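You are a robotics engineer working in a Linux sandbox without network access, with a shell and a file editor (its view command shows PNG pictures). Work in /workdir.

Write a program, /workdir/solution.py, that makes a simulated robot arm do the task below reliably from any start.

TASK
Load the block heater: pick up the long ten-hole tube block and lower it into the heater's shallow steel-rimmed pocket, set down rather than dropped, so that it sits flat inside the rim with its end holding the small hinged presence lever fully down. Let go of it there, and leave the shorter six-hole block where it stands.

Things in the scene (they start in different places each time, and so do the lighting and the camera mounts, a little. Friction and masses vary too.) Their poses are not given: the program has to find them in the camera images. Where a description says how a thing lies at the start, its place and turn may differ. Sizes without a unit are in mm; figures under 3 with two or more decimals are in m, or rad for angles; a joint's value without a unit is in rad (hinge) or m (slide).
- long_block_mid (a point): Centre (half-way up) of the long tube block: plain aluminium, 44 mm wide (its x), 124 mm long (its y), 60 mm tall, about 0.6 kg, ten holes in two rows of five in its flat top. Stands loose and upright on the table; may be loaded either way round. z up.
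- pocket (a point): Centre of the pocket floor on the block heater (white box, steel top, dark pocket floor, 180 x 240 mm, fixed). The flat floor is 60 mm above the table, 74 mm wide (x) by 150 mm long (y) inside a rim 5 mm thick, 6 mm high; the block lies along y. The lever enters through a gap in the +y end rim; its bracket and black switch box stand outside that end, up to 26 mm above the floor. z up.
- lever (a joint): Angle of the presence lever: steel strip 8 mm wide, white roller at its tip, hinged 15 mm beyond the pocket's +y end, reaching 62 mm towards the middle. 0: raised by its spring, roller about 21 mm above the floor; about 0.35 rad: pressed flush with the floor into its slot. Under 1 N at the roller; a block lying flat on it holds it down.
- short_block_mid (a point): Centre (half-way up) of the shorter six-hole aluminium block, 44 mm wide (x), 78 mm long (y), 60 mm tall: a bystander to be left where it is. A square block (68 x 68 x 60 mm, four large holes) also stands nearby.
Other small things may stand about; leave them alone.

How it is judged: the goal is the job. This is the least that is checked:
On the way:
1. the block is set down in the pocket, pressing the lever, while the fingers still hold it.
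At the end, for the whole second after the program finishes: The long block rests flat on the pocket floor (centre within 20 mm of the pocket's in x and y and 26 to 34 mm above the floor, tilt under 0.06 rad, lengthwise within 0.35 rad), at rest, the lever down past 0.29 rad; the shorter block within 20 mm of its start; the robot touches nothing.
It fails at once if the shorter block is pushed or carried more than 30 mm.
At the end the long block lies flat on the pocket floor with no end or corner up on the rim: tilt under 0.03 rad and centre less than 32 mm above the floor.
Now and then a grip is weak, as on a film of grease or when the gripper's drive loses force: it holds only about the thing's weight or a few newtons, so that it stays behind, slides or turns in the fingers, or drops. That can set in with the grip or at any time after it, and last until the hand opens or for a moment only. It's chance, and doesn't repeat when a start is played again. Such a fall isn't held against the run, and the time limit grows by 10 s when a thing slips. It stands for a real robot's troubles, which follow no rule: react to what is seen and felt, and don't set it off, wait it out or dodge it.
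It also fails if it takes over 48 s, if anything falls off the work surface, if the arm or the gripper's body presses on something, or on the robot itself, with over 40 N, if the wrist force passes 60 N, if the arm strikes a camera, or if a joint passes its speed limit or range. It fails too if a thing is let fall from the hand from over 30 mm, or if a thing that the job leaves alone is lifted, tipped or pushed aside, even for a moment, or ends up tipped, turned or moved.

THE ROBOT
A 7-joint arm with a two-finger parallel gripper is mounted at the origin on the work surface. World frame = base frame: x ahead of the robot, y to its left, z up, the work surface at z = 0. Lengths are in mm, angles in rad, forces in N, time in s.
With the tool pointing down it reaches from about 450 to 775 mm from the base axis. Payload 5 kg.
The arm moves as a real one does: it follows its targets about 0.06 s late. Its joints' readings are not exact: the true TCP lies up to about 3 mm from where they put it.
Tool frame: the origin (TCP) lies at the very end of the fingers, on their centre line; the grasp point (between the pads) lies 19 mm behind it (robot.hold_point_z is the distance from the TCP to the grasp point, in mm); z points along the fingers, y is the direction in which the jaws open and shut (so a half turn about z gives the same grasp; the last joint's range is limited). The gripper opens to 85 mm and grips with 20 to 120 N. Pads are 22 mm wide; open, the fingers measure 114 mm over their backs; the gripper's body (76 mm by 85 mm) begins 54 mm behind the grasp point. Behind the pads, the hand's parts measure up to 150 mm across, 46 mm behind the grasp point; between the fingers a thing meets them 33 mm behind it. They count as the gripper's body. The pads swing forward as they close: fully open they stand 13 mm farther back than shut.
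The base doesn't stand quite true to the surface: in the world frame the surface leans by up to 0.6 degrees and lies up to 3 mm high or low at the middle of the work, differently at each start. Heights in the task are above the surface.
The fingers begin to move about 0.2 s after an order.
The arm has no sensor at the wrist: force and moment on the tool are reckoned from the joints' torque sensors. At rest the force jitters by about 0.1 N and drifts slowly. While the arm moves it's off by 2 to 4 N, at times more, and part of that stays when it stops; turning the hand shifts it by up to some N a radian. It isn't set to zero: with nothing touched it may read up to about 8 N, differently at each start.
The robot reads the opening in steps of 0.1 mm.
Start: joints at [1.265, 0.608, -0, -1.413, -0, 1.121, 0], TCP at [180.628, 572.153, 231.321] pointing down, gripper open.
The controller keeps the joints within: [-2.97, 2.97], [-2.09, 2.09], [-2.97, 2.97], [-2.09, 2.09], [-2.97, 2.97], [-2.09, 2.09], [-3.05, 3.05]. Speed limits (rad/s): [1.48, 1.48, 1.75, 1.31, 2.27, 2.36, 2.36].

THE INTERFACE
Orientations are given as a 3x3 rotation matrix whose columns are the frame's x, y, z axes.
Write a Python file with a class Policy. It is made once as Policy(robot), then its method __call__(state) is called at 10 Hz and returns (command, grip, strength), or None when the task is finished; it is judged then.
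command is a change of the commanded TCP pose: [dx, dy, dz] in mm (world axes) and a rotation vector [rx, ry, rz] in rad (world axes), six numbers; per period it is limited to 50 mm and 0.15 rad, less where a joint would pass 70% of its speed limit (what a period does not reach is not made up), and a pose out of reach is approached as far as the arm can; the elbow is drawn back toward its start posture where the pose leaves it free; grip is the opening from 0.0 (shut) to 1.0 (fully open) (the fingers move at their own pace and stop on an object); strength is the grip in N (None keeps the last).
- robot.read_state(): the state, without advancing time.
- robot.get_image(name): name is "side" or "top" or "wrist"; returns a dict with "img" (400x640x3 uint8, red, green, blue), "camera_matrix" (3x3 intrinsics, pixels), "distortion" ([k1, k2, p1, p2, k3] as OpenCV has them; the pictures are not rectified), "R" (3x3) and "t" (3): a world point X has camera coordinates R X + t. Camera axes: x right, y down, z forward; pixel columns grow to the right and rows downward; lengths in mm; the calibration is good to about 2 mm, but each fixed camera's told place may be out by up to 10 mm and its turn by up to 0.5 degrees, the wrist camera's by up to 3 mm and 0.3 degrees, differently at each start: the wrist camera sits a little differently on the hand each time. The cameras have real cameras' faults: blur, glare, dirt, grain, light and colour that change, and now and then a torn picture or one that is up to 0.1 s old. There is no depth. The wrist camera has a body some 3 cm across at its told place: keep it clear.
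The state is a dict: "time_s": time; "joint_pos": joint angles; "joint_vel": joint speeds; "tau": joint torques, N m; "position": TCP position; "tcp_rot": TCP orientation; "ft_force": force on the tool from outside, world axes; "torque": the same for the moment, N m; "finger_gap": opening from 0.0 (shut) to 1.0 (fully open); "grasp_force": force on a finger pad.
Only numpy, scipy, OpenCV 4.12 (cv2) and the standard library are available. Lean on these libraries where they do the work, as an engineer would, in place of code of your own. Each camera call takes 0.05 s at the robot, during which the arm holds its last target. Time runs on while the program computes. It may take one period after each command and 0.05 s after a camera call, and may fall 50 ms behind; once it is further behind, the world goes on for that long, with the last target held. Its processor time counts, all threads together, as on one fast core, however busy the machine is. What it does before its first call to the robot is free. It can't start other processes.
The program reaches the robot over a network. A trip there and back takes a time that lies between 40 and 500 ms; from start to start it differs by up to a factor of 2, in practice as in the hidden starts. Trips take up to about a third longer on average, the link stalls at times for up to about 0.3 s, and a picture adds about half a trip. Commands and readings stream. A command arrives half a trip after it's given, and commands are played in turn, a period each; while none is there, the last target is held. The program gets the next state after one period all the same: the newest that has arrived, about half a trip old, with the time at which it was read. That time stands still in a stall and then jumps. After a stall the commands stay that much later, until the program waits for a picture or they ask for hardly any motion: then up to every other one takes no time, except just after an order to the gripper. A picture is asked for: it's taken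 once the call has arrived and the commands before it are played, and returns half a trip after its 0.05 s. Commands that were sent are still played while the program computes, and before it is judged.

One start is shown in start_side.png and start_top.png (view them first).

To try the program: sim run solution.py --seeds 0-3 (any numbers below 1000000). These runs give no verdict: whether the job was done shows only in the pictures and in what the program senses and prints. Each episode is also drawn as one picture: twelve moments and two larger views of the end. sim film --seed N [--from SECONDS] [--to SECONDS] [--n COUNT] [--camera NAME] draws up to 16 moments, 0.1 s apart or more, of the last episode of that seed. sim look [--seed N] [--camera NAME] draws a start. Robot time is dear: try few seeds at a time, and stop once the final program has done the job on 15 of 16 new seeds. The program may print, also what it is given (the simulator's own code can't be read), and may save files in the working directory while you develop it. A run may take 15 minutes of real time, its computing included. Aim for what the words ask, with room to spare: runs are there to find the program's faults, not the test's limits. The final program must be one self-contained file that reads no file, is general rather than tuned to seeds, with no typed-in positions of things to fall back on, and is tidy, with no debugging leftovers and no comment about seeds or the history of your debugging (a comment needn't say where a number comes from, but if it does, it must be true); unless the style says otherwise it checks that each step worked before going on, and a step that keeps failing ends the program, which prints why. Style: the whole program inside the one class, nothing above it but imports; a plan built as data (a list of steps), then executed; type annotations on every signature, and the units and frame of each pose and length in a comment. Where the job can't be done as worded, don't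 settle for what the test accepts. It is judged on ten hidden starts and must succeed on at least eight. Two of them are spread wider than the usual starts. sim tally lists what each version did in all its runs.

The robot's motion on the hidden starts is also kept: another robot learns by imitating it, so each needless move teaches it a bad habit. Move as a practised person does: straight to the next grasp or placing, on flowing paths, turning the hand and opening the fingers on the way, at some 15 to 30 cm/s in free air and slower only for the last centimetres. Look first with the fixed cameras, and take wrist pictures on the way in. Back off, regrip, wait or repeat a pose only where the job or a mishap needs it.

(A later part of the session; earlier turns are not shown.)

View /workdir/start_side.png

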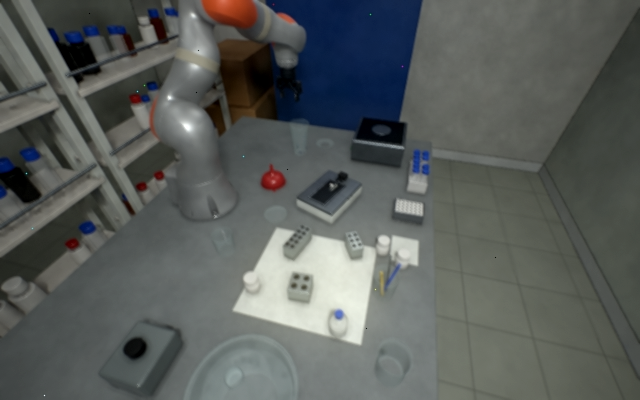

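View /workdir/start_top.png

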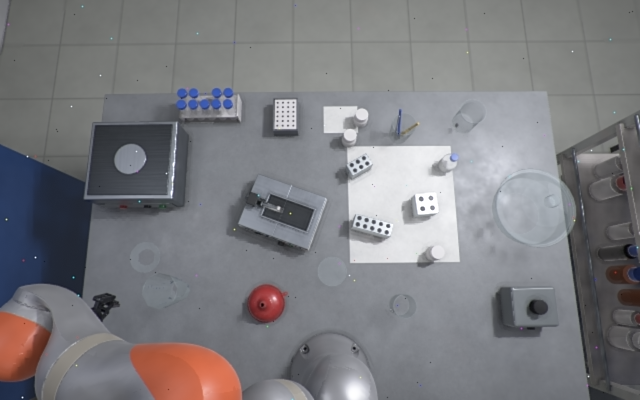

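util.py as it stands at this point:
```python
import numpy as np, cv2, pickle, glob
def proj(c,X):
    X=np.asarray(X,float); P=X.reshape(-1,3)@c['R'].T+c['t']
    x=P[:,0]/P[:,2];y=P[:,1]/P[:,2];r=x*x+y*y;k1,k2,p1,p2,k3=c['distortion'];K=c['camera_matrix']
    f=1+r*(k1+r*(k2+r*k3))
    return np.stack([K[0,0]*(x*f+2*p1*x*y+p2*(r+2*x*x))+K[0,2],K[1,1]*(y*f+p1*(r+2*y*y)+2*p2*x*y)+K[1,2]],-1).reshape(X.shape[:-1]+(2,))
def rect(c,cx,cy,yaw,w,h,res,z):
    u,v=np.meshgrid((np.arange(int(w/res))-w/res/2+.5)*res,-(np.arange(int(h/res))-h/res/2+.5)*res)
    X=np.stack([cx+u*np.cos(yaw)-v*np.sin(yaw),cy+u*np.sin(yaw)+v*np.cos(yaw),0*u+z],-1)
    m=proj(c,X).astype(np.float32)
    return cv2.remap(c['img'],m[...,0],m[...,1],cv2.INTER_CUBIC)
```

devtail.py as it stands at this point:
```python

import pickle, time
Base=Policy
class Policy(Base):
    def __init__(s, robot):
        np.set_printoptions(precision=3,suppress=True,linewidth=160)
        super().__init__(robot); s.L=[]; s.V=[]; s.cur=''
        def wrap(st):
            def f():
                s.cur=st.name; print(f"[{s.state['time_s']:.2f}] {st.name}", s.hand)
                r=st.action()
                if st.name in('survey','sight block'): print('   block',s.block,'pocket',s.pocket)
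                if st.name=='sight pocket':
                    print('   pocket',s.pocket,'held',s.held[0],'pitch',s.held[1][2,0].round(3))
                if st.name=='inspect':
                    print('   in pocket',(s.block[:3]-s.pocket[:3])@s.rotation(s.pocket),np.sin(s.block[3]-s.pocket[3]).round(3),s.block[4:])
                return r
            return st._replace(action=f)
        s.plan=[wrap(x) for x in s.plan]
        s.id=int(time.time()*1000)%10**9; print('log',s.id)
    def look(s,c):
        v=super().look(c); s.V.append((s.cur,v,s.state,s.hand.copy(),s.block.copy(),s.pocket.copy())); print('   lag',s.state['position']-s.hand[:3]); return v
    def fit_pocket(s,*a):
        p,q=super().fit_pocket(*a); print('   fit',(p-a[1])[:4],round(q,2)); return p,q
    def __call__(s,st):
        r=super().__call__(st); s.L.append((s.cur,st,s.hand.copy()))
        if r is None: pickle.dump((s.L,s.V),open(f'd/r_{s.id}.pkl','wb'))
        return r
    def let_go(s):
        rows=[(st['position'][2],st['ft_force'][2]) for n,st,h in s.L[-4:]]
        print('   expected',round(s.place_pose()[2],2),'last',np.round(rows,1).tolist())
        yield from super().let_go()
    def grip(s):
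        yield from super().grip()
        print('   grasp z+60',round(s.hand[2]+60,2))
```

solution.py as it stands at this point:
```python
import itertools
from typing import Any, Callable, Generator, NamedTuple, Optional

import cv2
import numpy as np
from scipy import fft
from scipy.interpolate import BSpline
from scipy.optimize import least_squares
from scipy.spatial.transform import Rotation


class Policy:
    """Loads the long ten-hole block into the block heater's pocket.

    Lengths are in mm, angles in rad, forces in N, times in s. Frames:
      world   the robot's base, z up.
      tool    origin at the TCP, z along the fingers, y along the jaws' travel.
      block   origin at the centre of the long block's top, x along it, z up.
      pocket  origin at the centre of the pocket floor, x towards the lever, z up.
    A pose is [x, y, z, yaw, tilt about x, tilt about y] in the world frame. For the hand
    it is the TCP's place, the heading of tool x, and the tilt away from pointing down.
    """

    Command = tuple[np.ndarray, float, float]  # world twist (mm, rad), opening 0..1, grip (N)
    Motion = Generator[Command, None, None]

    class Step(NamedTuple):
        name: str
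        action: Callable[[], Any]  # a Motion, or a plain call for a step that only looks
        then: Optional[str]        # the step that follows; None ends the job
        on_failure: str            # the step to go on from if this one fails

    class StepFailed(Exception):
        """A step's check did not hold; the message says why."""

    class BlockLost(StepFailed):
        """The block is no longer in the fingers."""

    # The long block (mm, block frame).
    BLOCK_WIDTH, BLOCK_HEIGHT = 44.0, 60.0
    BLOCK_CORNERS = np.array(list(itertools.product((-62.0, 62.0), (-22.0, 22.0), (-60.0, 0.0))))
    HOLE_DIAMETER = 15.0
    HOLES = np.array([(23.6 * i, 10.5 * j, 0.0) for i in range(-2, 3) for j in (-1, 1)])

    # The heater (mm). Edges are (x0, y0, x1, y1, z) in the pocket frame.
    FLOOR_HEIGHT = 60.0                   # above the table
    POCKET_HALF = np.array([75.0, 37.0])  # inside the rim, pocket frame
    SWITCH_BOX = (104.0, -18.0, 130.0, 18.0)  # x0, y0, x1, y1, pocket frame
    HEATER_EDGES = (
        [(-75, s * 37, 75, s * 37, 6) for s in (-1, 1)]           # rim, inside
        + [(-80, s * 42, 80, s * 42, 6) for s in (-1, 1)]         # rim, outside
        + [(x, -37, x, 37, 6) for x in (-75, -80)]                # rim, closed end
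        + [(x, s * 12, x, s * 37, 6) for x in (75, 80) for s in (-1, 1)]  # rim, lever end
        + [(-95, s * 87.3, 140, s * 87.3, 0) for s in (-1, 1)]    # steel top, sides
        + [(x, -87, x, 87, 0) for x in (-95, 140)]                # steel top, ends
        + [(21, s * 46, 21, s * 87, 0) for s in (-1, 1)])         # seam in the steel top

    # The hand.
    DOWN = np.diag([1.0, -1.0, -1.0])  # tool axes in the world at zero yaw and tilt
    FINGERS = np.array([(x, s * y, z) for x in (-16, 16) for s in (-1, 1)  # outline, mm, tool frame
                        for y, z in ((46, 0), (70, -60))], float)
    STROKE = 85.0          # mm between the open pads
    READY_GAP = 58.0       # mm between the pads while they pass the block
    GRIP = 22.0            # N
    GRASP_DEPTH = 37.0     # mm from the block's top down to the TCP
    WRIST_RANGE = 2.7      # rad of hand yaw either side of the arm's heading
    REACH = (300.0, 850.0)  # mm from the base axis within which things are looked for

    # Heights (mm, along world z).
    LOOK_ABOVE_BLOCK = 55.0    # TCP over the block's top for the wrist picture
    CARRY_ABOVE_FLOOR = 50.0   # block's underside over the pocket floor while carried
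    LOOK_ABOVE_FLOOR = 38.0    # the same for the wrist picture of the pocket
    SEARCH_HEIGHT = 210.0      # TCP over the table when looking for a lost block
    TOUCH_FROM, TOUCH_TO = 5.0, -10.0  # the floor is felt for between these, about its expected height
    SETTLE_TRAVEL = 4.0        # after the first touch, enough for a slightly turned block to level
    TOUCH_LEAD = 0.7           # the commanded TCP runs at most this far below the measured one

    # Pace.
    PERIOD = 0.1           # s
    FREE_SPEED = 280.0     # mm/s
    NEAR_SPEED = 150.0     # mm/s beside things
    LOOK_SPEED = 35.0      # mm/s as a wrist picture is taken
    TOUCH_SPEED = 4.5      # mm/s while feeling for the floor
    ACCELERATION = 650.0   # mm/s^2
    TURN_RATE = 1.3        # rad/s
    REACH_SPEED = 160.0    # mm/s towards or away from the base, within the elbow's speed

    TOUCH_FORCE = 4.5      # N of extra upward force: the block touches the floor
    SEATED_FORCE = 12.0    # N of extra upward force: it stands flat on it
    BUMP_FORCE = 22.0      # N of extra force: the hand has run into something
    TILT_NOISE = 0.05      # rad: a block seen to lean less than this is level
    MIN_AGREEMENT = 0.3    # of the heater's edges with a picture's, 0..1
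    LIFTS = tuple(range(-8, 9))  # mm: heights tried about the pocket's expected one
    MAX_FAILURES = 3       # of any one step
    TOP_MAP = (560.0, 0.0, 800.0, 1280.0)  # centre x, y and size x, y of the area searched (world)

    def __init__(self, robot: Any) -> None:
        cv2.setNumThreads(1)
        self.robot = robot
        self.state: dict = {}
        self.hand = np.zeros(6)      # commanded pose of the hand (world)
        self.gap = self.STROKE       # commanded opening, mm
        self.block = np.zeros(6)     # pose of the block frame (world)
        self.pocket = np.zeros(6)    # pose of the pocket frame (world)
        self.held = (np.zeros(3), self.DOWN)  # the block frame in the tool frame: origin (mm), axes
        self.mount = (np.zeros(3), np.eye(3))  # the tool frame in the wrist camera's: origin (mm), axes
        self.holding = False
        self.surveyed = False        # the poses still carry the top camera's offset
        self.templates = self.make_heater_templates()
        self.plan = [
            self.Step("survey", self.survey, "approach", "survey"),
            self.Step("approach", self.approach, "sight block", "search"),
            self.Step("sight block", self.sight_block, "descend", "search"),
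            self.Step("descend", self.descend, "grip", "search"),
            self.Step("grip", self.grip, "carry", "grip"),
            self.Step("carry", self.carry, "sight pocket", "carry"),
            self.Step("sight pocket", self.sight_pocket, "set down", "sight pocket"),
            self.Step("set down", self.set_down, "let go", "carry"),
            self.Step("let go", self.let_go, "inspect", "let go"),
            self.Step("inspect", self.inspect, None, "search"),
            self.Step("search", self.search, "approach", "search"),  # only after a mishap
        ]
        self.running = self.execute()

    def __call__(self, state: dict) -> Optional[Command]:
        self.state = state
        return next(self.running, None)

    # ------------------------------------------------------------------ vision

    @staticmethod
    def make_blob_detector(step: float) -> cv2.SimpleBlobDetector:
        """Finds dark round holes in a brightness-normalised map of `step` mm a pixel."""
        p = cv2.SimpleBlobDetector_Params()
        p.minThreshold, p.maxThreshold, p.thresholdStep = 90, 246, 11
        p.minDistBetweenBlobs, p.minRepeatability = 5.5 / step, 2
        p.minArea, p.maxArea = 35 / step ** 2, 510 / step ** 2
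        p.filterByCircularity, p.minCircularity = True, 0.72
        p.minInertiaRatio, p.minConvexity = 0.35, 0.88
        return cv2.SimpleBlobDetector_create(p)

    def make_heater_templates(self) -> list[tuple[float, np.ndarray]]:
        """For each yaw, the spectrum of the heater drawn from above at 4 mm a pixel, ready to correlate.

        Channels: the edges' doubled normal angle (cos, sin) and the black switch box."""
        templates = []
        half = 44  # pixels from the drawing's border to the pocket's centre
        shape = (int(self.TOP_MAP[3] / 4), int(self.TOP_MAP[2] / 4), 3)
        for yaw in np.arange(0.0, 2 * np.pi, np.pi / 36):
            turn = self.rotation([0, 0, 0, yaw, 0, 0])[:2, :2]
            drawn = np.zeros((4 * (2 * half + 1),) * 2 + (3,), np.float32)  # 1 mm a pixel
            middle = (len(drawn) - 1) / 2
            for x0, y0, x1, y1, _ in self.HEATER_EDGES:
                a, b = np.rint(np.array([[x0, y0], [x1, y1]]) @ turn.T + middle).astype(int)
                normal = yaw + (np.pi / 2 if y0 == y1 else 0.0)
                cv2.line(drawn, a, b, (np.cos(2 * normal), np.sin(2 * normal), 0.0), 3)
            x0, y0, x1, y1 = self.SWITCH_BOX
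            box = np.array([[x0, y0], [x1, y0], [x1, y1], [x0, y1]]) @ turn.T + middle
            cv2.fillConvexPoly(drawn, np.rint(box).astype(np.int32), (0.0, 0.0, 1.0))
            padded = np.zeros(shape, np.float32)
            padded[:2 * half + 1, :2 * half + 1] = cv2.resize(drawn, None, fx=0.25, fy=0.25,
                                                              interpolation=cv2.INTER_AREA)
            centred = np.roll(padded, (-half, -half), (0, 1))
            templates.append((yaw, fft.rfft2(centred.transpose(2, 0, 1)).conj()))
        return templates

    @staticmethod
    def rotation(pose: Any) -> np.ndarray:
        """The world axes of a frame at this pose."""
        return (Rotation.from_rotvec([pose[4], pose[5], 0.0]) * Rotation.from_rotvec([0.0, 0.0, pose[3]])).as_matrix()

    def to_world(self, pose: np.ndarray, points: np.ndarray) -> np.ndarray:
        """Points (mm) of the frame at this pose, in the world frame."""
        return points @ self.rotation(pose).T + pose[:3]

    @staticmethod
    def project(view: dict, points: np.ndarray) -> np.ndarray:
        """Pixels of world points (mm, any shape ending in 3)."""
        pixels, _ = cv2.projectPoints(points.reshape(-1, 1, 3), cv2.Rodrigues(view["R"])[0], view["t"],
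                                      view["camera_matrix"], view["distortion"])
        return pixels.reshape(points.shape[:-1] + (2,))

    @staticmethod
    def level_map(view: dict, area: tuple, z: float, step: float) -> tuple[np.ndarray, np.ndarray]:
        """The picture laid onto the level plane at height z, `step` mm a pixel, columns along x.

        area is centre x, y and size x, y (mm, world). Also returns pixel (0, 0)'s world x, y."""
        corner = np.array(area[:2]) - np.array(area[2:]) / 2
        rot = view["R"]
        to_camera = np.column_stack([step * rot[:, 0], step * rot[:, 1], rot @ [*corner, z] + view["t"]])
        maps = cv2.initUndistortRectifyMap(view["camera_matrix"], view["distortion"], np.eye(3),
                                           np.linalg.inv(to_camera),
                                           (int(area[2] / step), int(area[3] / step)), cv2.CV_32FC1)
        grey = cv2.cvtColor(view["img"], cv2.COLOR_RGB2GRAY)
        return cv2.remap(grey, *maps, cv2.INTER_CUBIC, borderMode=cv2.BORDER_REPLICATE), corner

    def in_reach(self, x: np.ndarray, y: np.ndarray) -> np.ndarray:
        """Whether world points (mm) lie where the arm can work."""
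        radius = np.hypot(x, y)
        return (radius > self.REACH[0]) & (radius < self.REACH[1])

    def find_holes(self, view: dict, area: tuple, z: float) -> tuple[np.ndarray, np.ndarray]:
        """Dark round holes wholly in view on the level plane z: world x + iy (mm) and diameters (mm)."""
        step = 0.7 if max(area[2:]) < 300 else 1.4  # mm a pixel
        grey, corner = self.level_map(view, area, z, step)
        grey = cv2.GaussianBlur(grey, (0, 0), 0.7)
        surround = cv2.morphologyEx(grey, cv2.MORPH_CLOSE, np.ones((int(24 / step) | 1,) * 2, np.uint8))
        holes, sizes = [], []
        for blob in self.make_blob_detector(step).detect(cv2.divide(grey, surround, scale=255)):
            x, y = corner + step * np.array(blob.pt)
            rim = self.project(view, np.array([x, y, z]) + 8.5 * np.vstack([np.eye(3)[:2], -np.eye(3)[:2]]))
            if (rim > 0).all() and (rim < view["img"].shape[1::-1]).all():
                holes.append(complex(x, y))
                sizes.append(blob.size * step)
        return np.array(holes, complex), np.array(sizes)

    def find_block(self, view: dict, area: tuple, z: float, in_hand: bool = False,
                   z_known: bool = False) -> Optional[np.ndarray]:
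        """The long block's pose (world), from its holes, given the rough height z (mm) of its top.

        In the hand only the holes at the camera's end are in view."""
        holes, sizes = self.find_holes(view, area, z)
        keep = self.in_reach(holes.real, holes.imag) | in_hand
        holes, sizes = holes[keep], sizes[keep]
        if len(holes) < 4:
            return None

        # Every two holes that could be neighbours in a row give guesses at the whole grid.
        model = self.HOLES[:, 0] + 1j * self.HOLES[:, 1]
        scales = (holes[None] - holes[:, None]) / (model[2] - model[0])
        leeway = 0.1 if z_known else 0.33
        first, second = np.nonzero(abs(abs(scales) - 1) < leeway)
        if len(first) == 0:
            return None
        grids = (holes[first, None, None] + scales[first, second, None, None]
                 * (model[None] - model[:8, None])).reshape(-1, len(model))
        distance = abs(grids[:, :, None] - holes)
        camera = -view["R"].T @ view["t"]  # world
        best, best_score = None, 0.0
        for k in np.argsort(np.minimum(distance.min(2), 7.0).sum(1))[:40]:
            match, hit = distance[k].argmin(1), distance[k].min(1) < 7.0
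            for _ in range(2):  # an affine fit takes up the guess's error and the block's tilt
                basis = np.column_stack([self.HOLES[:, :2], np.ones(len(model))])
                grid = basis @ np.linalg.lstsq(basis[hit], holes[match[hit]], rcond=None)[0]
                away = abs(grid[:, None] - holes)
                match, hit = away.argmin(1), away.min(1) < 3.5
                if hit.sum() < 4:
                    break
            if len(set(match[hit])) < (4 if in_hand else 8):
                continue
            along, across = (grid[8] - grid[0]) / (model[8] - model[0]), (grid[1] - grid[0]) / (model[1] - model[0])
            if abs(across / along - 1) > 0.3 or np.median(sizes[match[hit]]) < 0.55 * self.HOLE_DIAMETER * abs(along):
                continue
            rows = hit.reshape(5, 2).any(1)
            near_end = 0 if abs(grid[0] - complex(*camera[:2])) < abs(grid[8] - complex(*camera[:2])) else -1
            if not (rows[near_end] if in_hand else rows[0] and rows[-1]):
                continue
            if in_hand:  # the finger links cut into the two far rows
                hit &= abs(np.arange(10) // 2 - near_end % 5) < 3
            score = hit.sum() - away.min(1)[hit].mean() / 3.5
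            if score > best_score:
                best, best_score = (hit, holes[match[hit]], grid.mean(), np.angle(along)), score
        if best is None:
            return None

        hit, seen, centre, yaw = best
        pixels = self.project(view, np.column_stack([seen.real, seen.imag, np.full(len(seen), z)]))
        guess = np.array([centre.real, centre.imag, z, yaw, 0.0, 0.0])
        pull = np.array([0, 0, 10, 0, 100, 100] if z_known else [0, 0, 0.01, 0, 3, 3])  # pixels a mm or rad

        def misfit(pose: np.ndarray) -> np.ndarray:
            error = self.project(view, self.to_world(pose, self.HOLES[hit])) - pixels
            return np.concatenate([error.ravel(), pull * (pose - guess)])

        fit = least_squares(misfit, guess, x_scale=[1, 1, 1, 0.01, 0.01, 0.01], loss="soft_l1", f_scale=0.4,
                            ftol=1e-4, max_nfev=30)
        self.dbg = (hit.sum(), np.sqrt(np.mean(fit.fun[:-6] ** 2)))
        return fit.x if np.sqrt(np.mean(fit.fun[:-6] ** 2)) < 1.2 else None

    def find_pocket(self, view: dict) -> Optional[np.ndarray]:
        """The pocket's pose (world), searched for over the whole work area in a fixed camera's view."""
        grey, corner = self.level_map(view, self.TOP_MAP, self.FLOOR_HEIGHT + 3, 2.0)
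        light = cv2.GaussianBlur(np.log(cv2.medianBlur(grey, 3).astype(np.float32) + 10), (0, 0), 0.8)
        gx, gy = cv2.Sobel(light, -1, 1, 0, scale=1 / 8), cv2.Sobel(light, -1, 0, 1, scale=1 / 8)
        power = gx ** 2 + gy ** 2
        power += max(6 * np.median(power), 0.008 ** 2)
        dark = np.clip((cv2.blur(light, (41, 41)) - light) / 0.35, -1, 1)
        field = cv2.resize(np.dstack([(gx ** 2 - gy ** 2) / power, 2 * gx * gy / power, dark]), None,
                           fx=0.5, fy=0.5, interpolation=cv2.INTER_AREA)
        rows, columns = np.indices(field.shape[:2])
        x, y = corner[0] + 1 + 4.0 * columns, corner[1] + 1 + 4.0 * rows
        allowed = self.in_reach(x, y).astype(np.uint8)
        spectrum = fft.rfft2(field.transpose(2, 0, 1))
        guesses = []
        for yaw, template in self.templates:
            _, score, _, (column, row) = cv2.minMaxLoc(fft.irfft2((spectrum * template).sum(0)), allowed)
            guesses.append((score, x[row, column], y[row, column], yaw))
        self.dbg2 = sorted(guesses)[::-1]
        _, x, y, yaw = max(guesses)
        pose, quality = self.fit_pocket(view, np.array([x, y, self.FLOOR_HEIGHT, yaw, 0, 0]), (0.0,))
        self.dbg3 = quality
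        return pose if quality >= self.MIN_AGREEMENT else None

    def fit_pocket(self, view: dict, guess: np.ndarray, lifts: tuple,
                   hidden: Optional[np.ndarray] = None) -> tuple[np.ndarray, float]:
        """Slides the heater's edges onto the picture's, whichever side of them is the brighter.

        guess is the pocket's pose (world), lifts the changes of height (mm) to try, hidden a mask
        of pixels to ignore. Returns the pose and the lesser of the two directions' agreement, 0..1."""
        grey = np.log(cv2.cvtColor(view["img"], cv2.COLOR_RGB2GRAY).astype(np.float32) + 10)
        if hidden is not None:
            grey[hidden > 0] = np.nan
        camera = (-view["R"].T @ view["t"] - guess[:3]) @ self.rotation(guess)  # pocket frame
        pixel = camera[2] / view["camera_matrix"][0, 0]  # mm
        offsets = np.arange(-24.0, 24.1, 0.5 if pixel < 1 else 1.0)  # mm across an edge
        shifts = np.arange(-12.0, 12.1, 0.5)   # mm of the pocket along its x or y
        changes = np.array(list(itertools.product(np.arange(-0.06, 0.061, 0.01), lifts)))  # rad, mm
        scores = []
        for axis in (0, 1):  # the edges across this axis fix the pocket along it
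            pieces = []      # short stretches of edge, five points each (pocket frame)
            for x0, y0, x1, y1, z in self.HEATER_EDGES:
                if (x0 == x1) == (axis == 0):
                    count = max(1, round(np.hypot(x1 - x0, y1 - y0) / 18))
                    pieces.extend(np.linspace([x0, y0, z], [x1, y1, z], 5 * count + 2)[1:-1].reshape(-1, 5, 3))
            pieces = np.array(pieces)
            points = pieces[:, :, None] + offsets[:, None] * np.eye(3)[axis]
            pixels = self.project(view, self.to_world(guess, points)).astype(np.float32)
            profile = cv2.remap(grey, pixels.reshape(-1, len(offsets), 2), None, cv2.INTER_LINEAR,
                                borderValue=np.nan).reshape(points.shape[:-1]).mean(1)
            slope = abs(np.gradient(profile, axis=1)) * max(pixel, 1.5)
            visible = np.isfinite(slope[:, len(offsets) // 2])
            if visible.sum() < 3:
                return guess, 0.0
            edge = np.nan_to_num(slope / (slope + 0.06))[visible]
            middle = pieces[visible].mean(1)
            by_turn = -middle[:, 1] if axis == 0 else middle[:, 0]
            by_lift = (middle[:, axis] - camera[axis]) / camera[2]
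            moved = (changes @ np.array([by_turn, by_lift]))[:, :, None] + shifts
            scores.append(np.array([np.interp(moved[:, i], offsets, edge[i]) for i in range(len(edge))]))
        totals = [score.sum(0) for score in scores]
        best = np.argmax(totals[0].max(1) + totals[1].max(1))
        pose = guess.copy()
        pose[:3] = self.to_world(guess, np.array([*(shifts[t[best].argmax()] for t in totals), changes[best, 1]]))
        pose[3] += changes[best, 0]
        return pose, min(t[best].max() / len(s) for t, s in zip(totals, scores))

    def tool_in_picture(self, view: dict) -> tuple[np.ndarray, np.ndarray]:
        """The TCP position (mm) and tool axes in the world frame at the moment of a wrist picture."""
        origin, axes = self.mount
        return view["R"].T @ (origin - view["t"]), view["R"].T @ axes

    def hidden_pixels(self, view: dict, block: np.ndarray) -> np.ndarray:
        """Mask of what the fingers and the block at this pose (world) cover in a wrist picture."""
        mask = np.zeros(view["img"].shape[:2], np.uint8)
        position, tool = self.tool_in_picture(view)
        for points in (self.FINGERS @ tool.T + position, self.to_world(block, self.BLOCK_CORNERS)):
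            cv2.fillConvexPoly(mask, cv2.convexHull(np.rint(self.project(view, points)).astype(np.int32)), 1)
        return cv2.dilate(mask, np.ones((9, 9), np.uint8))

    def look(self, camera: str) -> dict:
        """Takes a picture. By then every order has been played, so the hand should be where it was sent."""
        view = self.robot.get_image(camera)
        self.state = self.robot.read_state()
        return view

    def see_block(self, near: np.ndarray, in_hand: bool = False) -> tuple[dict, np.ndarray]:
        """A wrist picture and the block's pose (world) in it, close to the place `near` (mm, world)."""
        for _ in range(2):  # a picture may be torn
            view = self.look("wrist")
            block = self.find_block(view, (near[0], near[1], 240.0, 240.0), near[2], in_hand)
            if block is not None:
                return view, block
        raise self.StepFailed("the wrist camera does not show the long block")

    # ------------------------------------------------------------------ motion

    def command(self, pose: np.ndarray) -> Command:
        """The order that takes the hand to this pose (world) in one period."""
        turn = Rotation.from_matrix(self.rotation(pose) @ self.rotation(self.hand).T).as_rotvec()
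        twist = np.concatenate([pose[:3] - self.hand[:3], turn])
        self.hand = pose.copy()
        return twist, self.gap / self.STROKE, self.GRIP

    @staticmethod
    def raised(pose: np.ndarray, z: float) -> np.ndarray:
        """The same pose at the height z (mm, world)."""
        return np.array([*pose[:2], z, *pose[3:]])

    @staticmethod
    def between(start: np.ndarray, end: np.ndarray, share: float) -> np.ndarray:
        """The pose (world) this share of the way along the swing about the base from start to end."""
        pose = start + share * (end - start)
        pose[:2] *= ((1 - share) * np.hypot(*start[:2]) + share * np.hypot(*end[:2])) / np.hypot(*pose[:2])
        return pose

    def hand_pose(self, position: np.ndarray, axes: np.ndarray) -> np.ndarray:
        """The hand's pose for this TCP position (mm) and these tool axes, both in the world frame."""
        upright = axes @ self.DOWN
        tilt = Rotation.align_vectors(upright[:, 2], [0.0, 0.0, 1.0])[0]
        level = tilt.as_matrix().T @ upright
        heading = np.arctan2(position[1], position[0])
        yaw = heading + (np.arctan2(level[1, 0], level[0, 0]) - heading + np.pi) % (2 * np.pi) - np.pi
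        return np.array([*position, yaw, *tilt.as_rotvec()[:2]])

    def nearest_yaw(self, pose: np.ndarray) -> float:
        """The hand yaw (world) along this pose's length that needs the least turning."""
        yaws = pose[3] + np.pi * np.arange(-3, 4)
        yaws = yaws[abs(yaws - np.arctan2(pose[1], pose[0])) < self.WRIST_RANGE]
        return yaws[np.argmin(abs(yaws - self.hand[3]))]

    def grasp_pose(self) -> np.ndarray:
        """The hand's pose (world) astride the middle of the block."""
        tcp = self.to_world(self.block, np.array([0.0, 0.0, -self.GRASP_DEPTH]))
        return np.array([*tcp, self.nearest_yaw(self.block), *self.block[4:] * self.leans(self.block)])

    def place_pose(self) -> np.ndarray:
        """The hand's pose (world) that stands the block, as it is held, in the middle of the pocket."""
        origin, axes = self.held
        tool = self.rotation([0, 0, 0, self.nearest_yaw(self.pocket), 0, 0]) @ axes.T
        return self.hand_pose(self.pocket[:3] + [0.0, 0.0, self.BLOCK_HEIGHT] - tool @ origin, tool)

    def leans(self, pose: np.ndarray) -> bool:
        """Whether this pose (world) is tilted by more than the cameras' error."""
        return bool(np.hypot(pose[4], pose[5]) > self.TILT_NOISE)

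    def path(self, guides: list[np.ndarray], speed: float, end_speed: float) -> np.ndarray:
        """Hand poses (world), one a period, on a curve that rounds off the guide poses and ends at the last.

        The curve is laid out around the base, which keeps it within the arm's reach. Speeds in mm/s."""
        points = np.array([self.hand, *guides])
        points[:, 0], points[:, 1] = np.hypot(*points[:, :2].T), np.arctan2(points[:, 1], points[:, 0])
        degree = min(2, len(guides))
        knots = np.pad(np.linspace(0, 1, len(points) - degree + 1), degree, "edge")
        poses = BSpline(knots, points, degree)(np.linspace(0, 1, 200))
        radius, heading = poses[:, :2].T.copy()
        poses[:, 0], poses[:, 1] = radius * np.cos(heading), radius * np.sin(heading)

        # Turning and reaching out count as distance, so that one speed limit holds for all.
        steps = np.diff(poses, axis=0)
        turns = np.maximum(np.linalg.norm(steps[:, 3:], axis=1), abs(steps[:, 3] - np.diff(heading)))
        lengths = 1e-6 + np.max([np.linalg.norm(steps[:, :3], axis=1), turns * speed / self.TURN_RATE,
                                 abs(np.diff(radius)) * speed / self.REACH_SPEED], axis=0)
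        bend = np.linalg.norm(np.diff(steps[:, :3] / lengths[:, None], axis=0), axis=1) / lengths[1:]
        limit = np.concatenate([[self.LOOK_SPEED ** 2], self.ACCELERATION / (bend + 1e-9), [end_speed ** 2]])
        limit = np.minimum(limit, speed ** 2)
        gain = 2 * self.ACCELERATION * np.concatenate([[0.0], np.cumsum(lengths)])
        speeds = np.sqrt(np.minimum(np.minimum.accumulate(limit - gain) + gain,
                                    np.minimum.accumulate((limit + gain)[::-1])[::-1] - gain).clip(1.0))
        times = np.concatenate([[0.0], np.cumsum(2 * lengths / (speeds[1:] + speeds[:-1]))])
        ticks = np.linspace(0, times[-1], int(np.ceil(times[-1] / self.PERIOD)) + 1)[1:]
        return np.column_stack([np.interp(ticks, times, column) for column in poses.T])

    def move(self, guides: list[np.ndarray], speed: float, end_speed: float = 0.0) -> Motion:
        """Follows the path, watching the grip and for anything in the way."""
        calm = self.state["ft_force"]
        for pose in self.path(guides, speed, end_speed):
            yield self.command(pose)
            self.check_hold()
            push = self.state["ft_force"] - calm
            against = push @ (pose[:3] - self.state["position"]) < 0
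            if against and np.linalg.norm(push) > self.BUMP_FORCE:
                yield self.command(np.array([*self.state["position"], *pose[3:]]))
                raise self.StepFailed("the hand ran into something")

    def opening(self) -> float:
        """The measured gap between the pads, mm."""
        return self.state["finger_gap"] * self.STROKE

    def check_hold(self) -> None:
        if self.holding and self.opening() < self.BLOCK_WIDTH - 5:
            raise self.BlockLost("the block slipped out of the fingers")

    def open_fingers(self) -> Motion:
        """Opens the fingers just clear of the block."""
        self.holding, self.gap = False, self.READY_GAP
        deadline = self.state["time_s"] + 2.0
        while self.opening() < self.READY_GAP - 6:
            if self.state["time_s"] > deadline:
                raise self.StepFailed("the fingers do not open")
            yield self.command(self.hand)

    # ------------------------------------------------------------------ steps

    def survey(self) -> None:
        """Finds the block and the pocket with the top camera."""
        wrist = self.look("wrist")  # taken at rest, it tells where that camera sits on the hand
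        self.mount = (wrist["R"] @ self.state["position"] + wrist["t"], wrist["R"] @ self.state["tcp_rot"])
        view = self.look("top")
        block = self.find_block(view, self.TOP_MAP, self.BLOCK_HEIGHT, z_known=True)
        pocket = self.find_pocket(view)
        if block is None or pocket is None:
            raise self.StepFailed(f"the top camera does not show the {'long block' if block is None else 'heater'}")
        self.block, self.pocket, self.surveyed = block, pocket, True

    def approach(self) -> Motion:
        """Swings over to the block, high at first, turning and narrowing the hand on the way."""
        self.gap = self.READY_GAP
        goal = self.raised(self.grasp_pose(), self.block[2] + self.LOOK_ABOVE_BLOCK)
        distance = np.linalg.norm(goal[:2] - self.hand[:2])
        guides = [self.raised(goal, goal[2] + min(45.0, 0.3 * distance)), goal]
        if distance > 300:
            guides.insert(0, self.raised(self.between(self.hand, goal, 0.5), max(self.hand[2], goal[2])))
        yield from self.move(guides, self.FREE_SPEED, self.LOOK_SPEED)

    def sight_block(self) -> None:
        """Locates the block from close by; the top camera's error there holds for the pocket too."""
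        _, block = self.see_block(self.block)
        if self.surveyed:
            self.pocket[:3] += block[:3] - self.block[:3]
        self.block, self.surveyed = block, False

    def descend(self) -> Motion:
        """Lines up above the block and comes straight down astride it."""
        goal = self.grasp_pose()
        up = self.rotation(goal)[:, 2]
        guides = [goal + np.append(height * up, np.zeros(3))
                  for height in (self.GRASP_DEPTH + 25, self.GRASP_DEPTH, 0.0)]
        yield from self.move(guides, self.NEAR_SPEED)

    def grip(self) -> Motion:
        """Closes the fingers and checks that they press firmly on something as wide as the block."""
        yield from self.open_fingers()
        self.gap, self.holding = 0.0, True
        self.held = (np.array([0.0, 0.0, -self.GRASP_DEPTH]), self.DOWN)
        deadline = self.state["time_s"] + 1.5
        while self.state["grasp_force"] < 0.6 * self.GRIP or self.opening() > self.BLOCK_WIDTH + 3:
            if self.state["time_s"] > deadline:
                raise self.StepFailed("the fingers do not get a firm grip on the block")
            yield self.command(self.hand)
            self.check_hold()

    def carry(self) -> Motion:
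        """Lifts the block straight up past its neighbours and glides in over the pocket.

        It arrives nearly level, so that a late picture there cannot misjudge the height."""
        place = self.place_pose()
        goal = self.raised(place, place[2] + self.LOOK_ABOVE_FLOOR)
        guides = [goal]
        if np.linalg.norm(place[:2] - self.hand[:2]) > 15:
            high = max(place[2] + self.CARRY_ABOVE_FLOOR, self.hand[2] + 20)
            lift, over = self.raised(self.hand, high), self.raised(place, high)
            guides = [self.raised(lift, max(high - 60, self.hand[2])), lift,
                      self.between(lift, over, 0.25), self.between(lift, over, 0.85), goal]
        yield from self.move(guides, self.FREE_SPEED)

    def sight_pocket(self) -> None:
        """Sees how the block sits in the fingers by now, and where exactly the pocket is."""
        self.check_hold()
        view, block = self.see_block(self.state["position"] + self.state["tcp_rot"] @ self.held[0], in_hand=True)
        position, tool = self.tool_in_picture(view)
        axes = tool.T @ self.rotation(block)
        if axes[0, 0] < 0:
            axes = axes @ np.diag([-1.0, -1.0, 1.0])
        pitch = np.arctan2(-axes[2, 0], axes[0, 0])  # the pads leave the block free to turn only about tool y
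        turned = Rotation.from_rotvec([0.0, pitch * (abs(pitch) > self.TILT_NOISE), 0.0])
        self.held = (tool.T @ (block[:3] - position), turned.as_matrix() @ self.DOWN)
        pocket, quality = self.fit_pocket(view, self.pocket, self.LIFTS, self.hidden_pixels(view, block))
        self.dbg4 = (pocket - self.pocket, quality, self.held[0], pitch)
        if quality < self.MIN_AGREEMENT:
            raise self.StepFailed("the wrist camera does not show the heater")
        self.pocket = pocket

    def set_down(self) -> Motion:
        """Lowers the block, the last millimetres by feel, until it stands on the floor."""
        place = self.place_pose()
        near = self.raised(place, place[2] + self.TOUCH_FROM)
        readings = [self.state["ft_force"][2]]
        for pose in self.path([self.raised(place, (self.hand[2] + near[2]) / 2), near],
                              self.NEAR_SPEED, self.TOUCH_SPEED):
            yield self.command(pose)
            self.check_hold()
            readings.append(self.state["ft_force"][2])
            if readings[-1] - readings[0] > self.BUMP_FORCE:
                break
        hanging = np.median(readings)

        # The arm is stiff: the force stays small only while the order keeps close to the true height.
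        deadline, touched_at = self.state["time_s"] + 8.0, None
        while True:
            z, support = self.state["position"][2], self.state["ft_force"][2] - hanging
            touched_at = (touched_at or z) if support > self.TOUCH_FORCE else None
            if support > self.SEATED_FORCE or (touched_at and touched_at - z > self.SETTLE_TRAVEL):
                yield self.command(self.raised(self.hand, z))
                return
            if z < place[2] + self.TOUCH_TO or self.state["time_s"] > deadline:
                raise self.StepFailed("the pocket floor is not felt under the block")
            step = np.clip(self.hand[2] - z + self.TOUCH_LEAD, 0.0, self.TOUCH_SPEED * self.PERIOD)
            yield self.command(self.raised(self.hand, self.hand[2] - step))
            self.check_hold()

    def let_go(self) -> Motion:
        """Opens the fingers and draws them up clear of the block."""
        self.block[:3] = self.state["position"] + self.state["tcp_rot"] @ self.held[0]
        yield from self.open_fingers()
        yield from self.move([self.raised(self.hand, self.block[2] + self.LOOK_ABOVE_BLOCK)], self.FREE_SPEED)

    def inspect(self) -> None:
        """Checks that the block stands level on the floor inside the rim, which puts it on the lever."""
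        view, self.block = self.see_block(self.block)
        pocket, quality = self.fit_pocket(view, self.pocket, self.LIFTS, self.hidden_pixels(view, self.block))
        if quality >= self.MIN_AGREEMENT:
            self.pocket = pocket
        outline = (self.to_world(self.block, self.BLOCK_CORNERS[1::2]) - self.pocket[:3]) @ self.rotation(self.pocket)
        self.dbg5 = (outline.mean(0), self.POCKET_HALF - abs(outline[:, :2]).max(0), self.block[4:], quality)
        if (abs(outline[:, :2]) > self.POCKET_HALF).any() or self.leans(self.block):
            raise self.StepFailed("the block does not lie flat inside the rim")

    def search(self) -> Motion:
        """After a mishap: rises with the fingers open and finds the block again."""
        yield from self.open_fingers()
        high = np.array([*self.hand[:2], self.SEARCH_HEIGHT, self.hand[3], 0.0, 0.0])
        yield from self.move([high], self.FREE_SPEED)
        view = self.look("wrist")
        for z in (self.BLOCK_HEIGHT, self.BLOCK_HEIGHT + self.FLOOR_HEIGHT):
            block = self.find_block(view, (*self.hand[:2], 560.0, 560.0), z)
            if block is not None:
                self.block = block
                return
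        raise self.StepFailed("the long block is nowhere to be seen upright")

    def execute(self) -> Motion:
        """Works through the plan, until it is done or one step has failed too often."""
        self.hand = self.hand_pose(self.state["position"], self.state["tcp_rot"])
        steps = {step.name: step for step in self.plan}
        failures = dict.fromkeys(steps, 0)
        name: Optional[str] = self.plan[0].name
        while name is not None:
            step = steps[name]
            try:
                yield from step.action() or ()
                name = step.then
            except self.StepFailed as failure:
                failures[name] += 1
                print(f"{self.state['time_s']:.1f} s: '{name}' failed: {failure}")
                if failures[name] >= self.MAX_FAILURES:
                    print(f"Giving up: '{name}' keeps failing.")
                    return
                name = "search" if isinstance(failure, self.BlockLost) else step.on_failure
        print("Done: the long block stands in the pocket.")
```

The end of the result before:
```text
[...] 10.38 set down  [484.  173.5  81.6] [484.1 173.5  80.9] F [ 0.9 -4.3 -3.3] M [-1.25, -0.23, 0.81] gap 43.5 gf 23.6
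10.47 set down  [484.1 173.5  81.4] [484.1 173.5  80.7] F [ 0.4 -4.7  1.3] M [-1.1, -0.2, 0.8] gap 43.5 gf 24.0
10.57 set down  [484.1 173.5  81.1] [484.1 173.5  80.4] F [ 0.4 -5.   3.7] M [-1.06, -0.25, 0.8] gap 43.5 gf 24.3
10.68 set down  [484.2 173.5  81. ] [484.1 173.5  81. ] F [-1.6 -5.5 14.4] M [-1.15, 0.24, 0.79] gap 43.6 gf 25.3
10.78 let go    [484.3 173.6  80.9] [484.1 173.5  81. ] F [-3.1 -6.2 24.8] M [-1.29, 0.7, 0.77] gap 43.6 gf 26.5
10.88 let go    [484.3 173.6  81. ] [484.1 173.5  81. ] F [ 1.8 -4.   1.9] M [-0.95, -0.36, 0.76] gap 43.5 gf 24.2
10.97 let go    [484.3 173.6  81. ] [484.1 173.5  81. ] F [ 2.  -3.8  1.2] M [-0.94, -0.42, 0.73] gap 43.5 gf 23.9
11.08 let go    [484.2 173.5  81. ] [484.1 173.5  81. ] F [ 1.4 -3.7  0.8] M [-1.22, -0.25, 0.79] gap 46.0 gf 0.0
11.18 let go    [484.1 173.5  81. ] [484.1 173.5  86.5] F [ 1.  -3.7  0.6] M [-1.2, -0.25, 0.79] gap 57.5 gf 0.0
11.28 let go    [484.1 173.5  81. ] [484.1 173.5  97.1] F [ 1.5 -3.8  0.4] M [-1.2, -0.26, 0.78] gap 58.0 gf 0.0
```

```bash
cd /workdir; cat > devtail.py <<'E'

import pickle, time
Base=Policy
class Policy(Base):
    def __init__(s, robot):
        np.set_printoptions(precision=2,suppress=True,linewidth=160)
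        super().__init__(robot); s.L=[]; s.V=[]; s.cur=''
        def wrap(st):
            def f():
                s.cur=st.name
                if st.name=='let go': print(f"   {s.state['time_s']:.1f} contact-expected {s.hand[2]-s.place_pose()[2]:.1f}")
                r=st.action()
                if st.name=='sight pocket':
                    print('   held',s.held[0],'pitch',s.held[1][2,0].round(3),s.fq)
                if st.name=='inspect':
                    print('   in pocket',(s.block[:3]-s.pocket[:3])@s.rotation(s.pocket),np.sin(s.block[3]-s.pocket[3]).round(3),s.block[4:])
                return r
            return st._replace(action=f)
        s.plan=[wrap(x) for x in s.plan]
        s.id=int(time.time()*1000)%10**9; print('log',s.id); s.f=open(f'd/r_{s.id}.pkl','wb')
    def look(s,c):
        v=super().look(c); pickle.dump(('V',(s.cur,v,s.state,s.hand.copy(),s.block.copy(),s.pocket.copy())),s.f); return v
    def fit_pocket(s,*a):
        p,q=super().fit_pocket(*a); s.fq=f'fit {(p-a[1])[:4]} q {q:.2f}'; return p,q
    def __call__(s,st):
        r=super().__call__(st); pickle.dump(('L',(s.cur,st,s.hand.copy())),s.f); s.f.flush()
        return r
E
cat >> util.py <<'E'
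def load(i):
    L,V=[],[];f=open(f'd/r_{i}.pkl','rb')
    try:
        while True:
            k,x=pickle.load(f); (L if k=='L' else V).append(x)
    except Exception: return L,V
E
sed -i "s/^L,V=.*/from util import load; L,V=load(sys.argv[1])/" show.py
cat solution.py devtail.py > dev.py;  sim run dev.py --seeds 7-14 | grep -v drawn
```

```text
seed 7: ran (13.48 s, 0.08 s of it while the program computed)
  peaks (forces smoothed over 0.04 s; joint_speed as a share of its limit): {'wrist_N': 17.37, 'joint_speed': 0.52}
  printed:
    log 216646461
       held [  1.06  -0.63 -37.1 ] pitch 0.0 fit [ 1.64 -1.89  3.    0.  ] q 0.62
       10.6 contact-expected 0.7
       in pocket [ 0.51  0.07 60.4 ] -0.001 [-0.  0.]
    Done: the long block stands in the pocket.
seed 8: ran (12.51 s, 0.12 s of it while the program computed)
  peaks (forces smoothed over 0.04 s; joint_speed as a share of its limit): {'wrist_N': 24.85, 'joint_speed': 0.37}
  printed:
    log 216646451
       held [ -0.15  -0.91 -36.7 ] pitch 0.0 fit [-1.46 -0.33  0.    0.02] q 0.71
       9.9 contact-expected 0.0
       in pocket [ 0.44 -0.32 60.03] 0.004 [0. 0.]
    Done: the long block stands in the pocket.
seed 9: ran (12.29 s, 0.08 s of it while the program computed)
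  peaks (forces smoothed over 0.04 s; joint_speed as a share of its limit): {'wrist_N': 16.27, 'joint_speed': 0.36}
  printed:
    log 216646477
       held [  0.12   1.44 -37.05] pitch 0.0 fit [ 1.24  1.31 -1.    0.02] q 0.70
       9.6 contact-expected -0.5
       in pocket [ 0.37 -1.22 60.97] -0.012 [0.   0.01]
    Done: the long block stands in the pocket.
seed 10: ran (12.14 s, 0.07 s of it while the program computed)
  peaks (forces smoothed over 0.04 s; joint_speed as a share of its limit): {'wrist_N': 19.13, 'joint_speed': 0.33}
  printed:
    log 216646432
       held [  0.29  -1.68 -37.46] pitch 0.0 fit [0.83 2.88 1.   0.02] q 0.65
       9.4 contact-expected 0.2
       in pocket [ 0.64 -0.95 60.64] -0.009 [0.01 0.01]
    Done: the long block stands in the pocket.
seed 11: ran (13.78 s, 0.12 s of it while the program computed)
  peaks (forces smoothed over 0.04 s; joint_speed as a share of its limit): {'wrist_N': 16.73, 'joint_speed': 0.31}
  printed:
    log 216666929
       held [  0.32   0.99 -36.99] pitch 0.0 fit [ 5.66  2.05 -2.    0.02] q 0.63
       11.1 contact-expected 0.5
       in pocket [ 0.52 -0.78 61.15] 0.012 [-0.   -0.01]
    Done: the long block stands in the pocket.
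seed 12: ran (17.6 s, 0.1 s of it while the program computed)
  peaks (forces smoothed over 0.04 s; joint_speed as a share of its limit): {'wrist_N': 15.41, 'joint_speed': 0.52}
  printed:
    log 216666666
    6.1 s: 'carry' failed: the block slipped out of the fingers
       held [  0.17   0.1  -37.04] pitch 0.0 fit [-0.68 -4.48 -2.    0.01] q 0.57
       14.9 contact-expected 0.5
       in pocket [ 0.55  0.39 60.15] 0.002 [-0.01 -0.01]
    Done: the long block stands in the pocket.
seed 13: ran (11.48 s, 0.07 s of it while the program computed)
  peaks (forces smoothed over 0.04 s; joint_speed as a share of its limit): {'wrist_N': 12.47, 'joint_speed': 0.36}
  printed:
    log 216667447
       held [  0.36   1.63 -37.41] pitch 0.0 fit [ 1.77 -1.37  0.    0.01] q 0.72
       8.8 contact-expected 1.0
       in pocket [-0.12  0.17 60.49] 0.0 [0.01 0.  ]
    Done: the long block stands in the pocket.
seed 14: ran (17.05 s, 0.12 s of it while the program computed)
  peaks (forces smoothed over 0.04 s; joint_speed as a share of its limit): {'wrist_N': 12.14, 'joint_speed': 0.37}
  printed:
    log 216668034
    6.1 s: 'carry' failed: the block slipped out of the fingers
       held [ -1.19   1.2  -35.24] pitch 0.0 fit [ 2.5  -1.32 -3.   -0.01] q 0.59
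       14.5 contact-expected 0.2
       in pocket [ 0.29 -0.3  60.1 ] -0.0 [-0.01 -0.  ]
    Done: the long block stands in the pocket.
8 run
```

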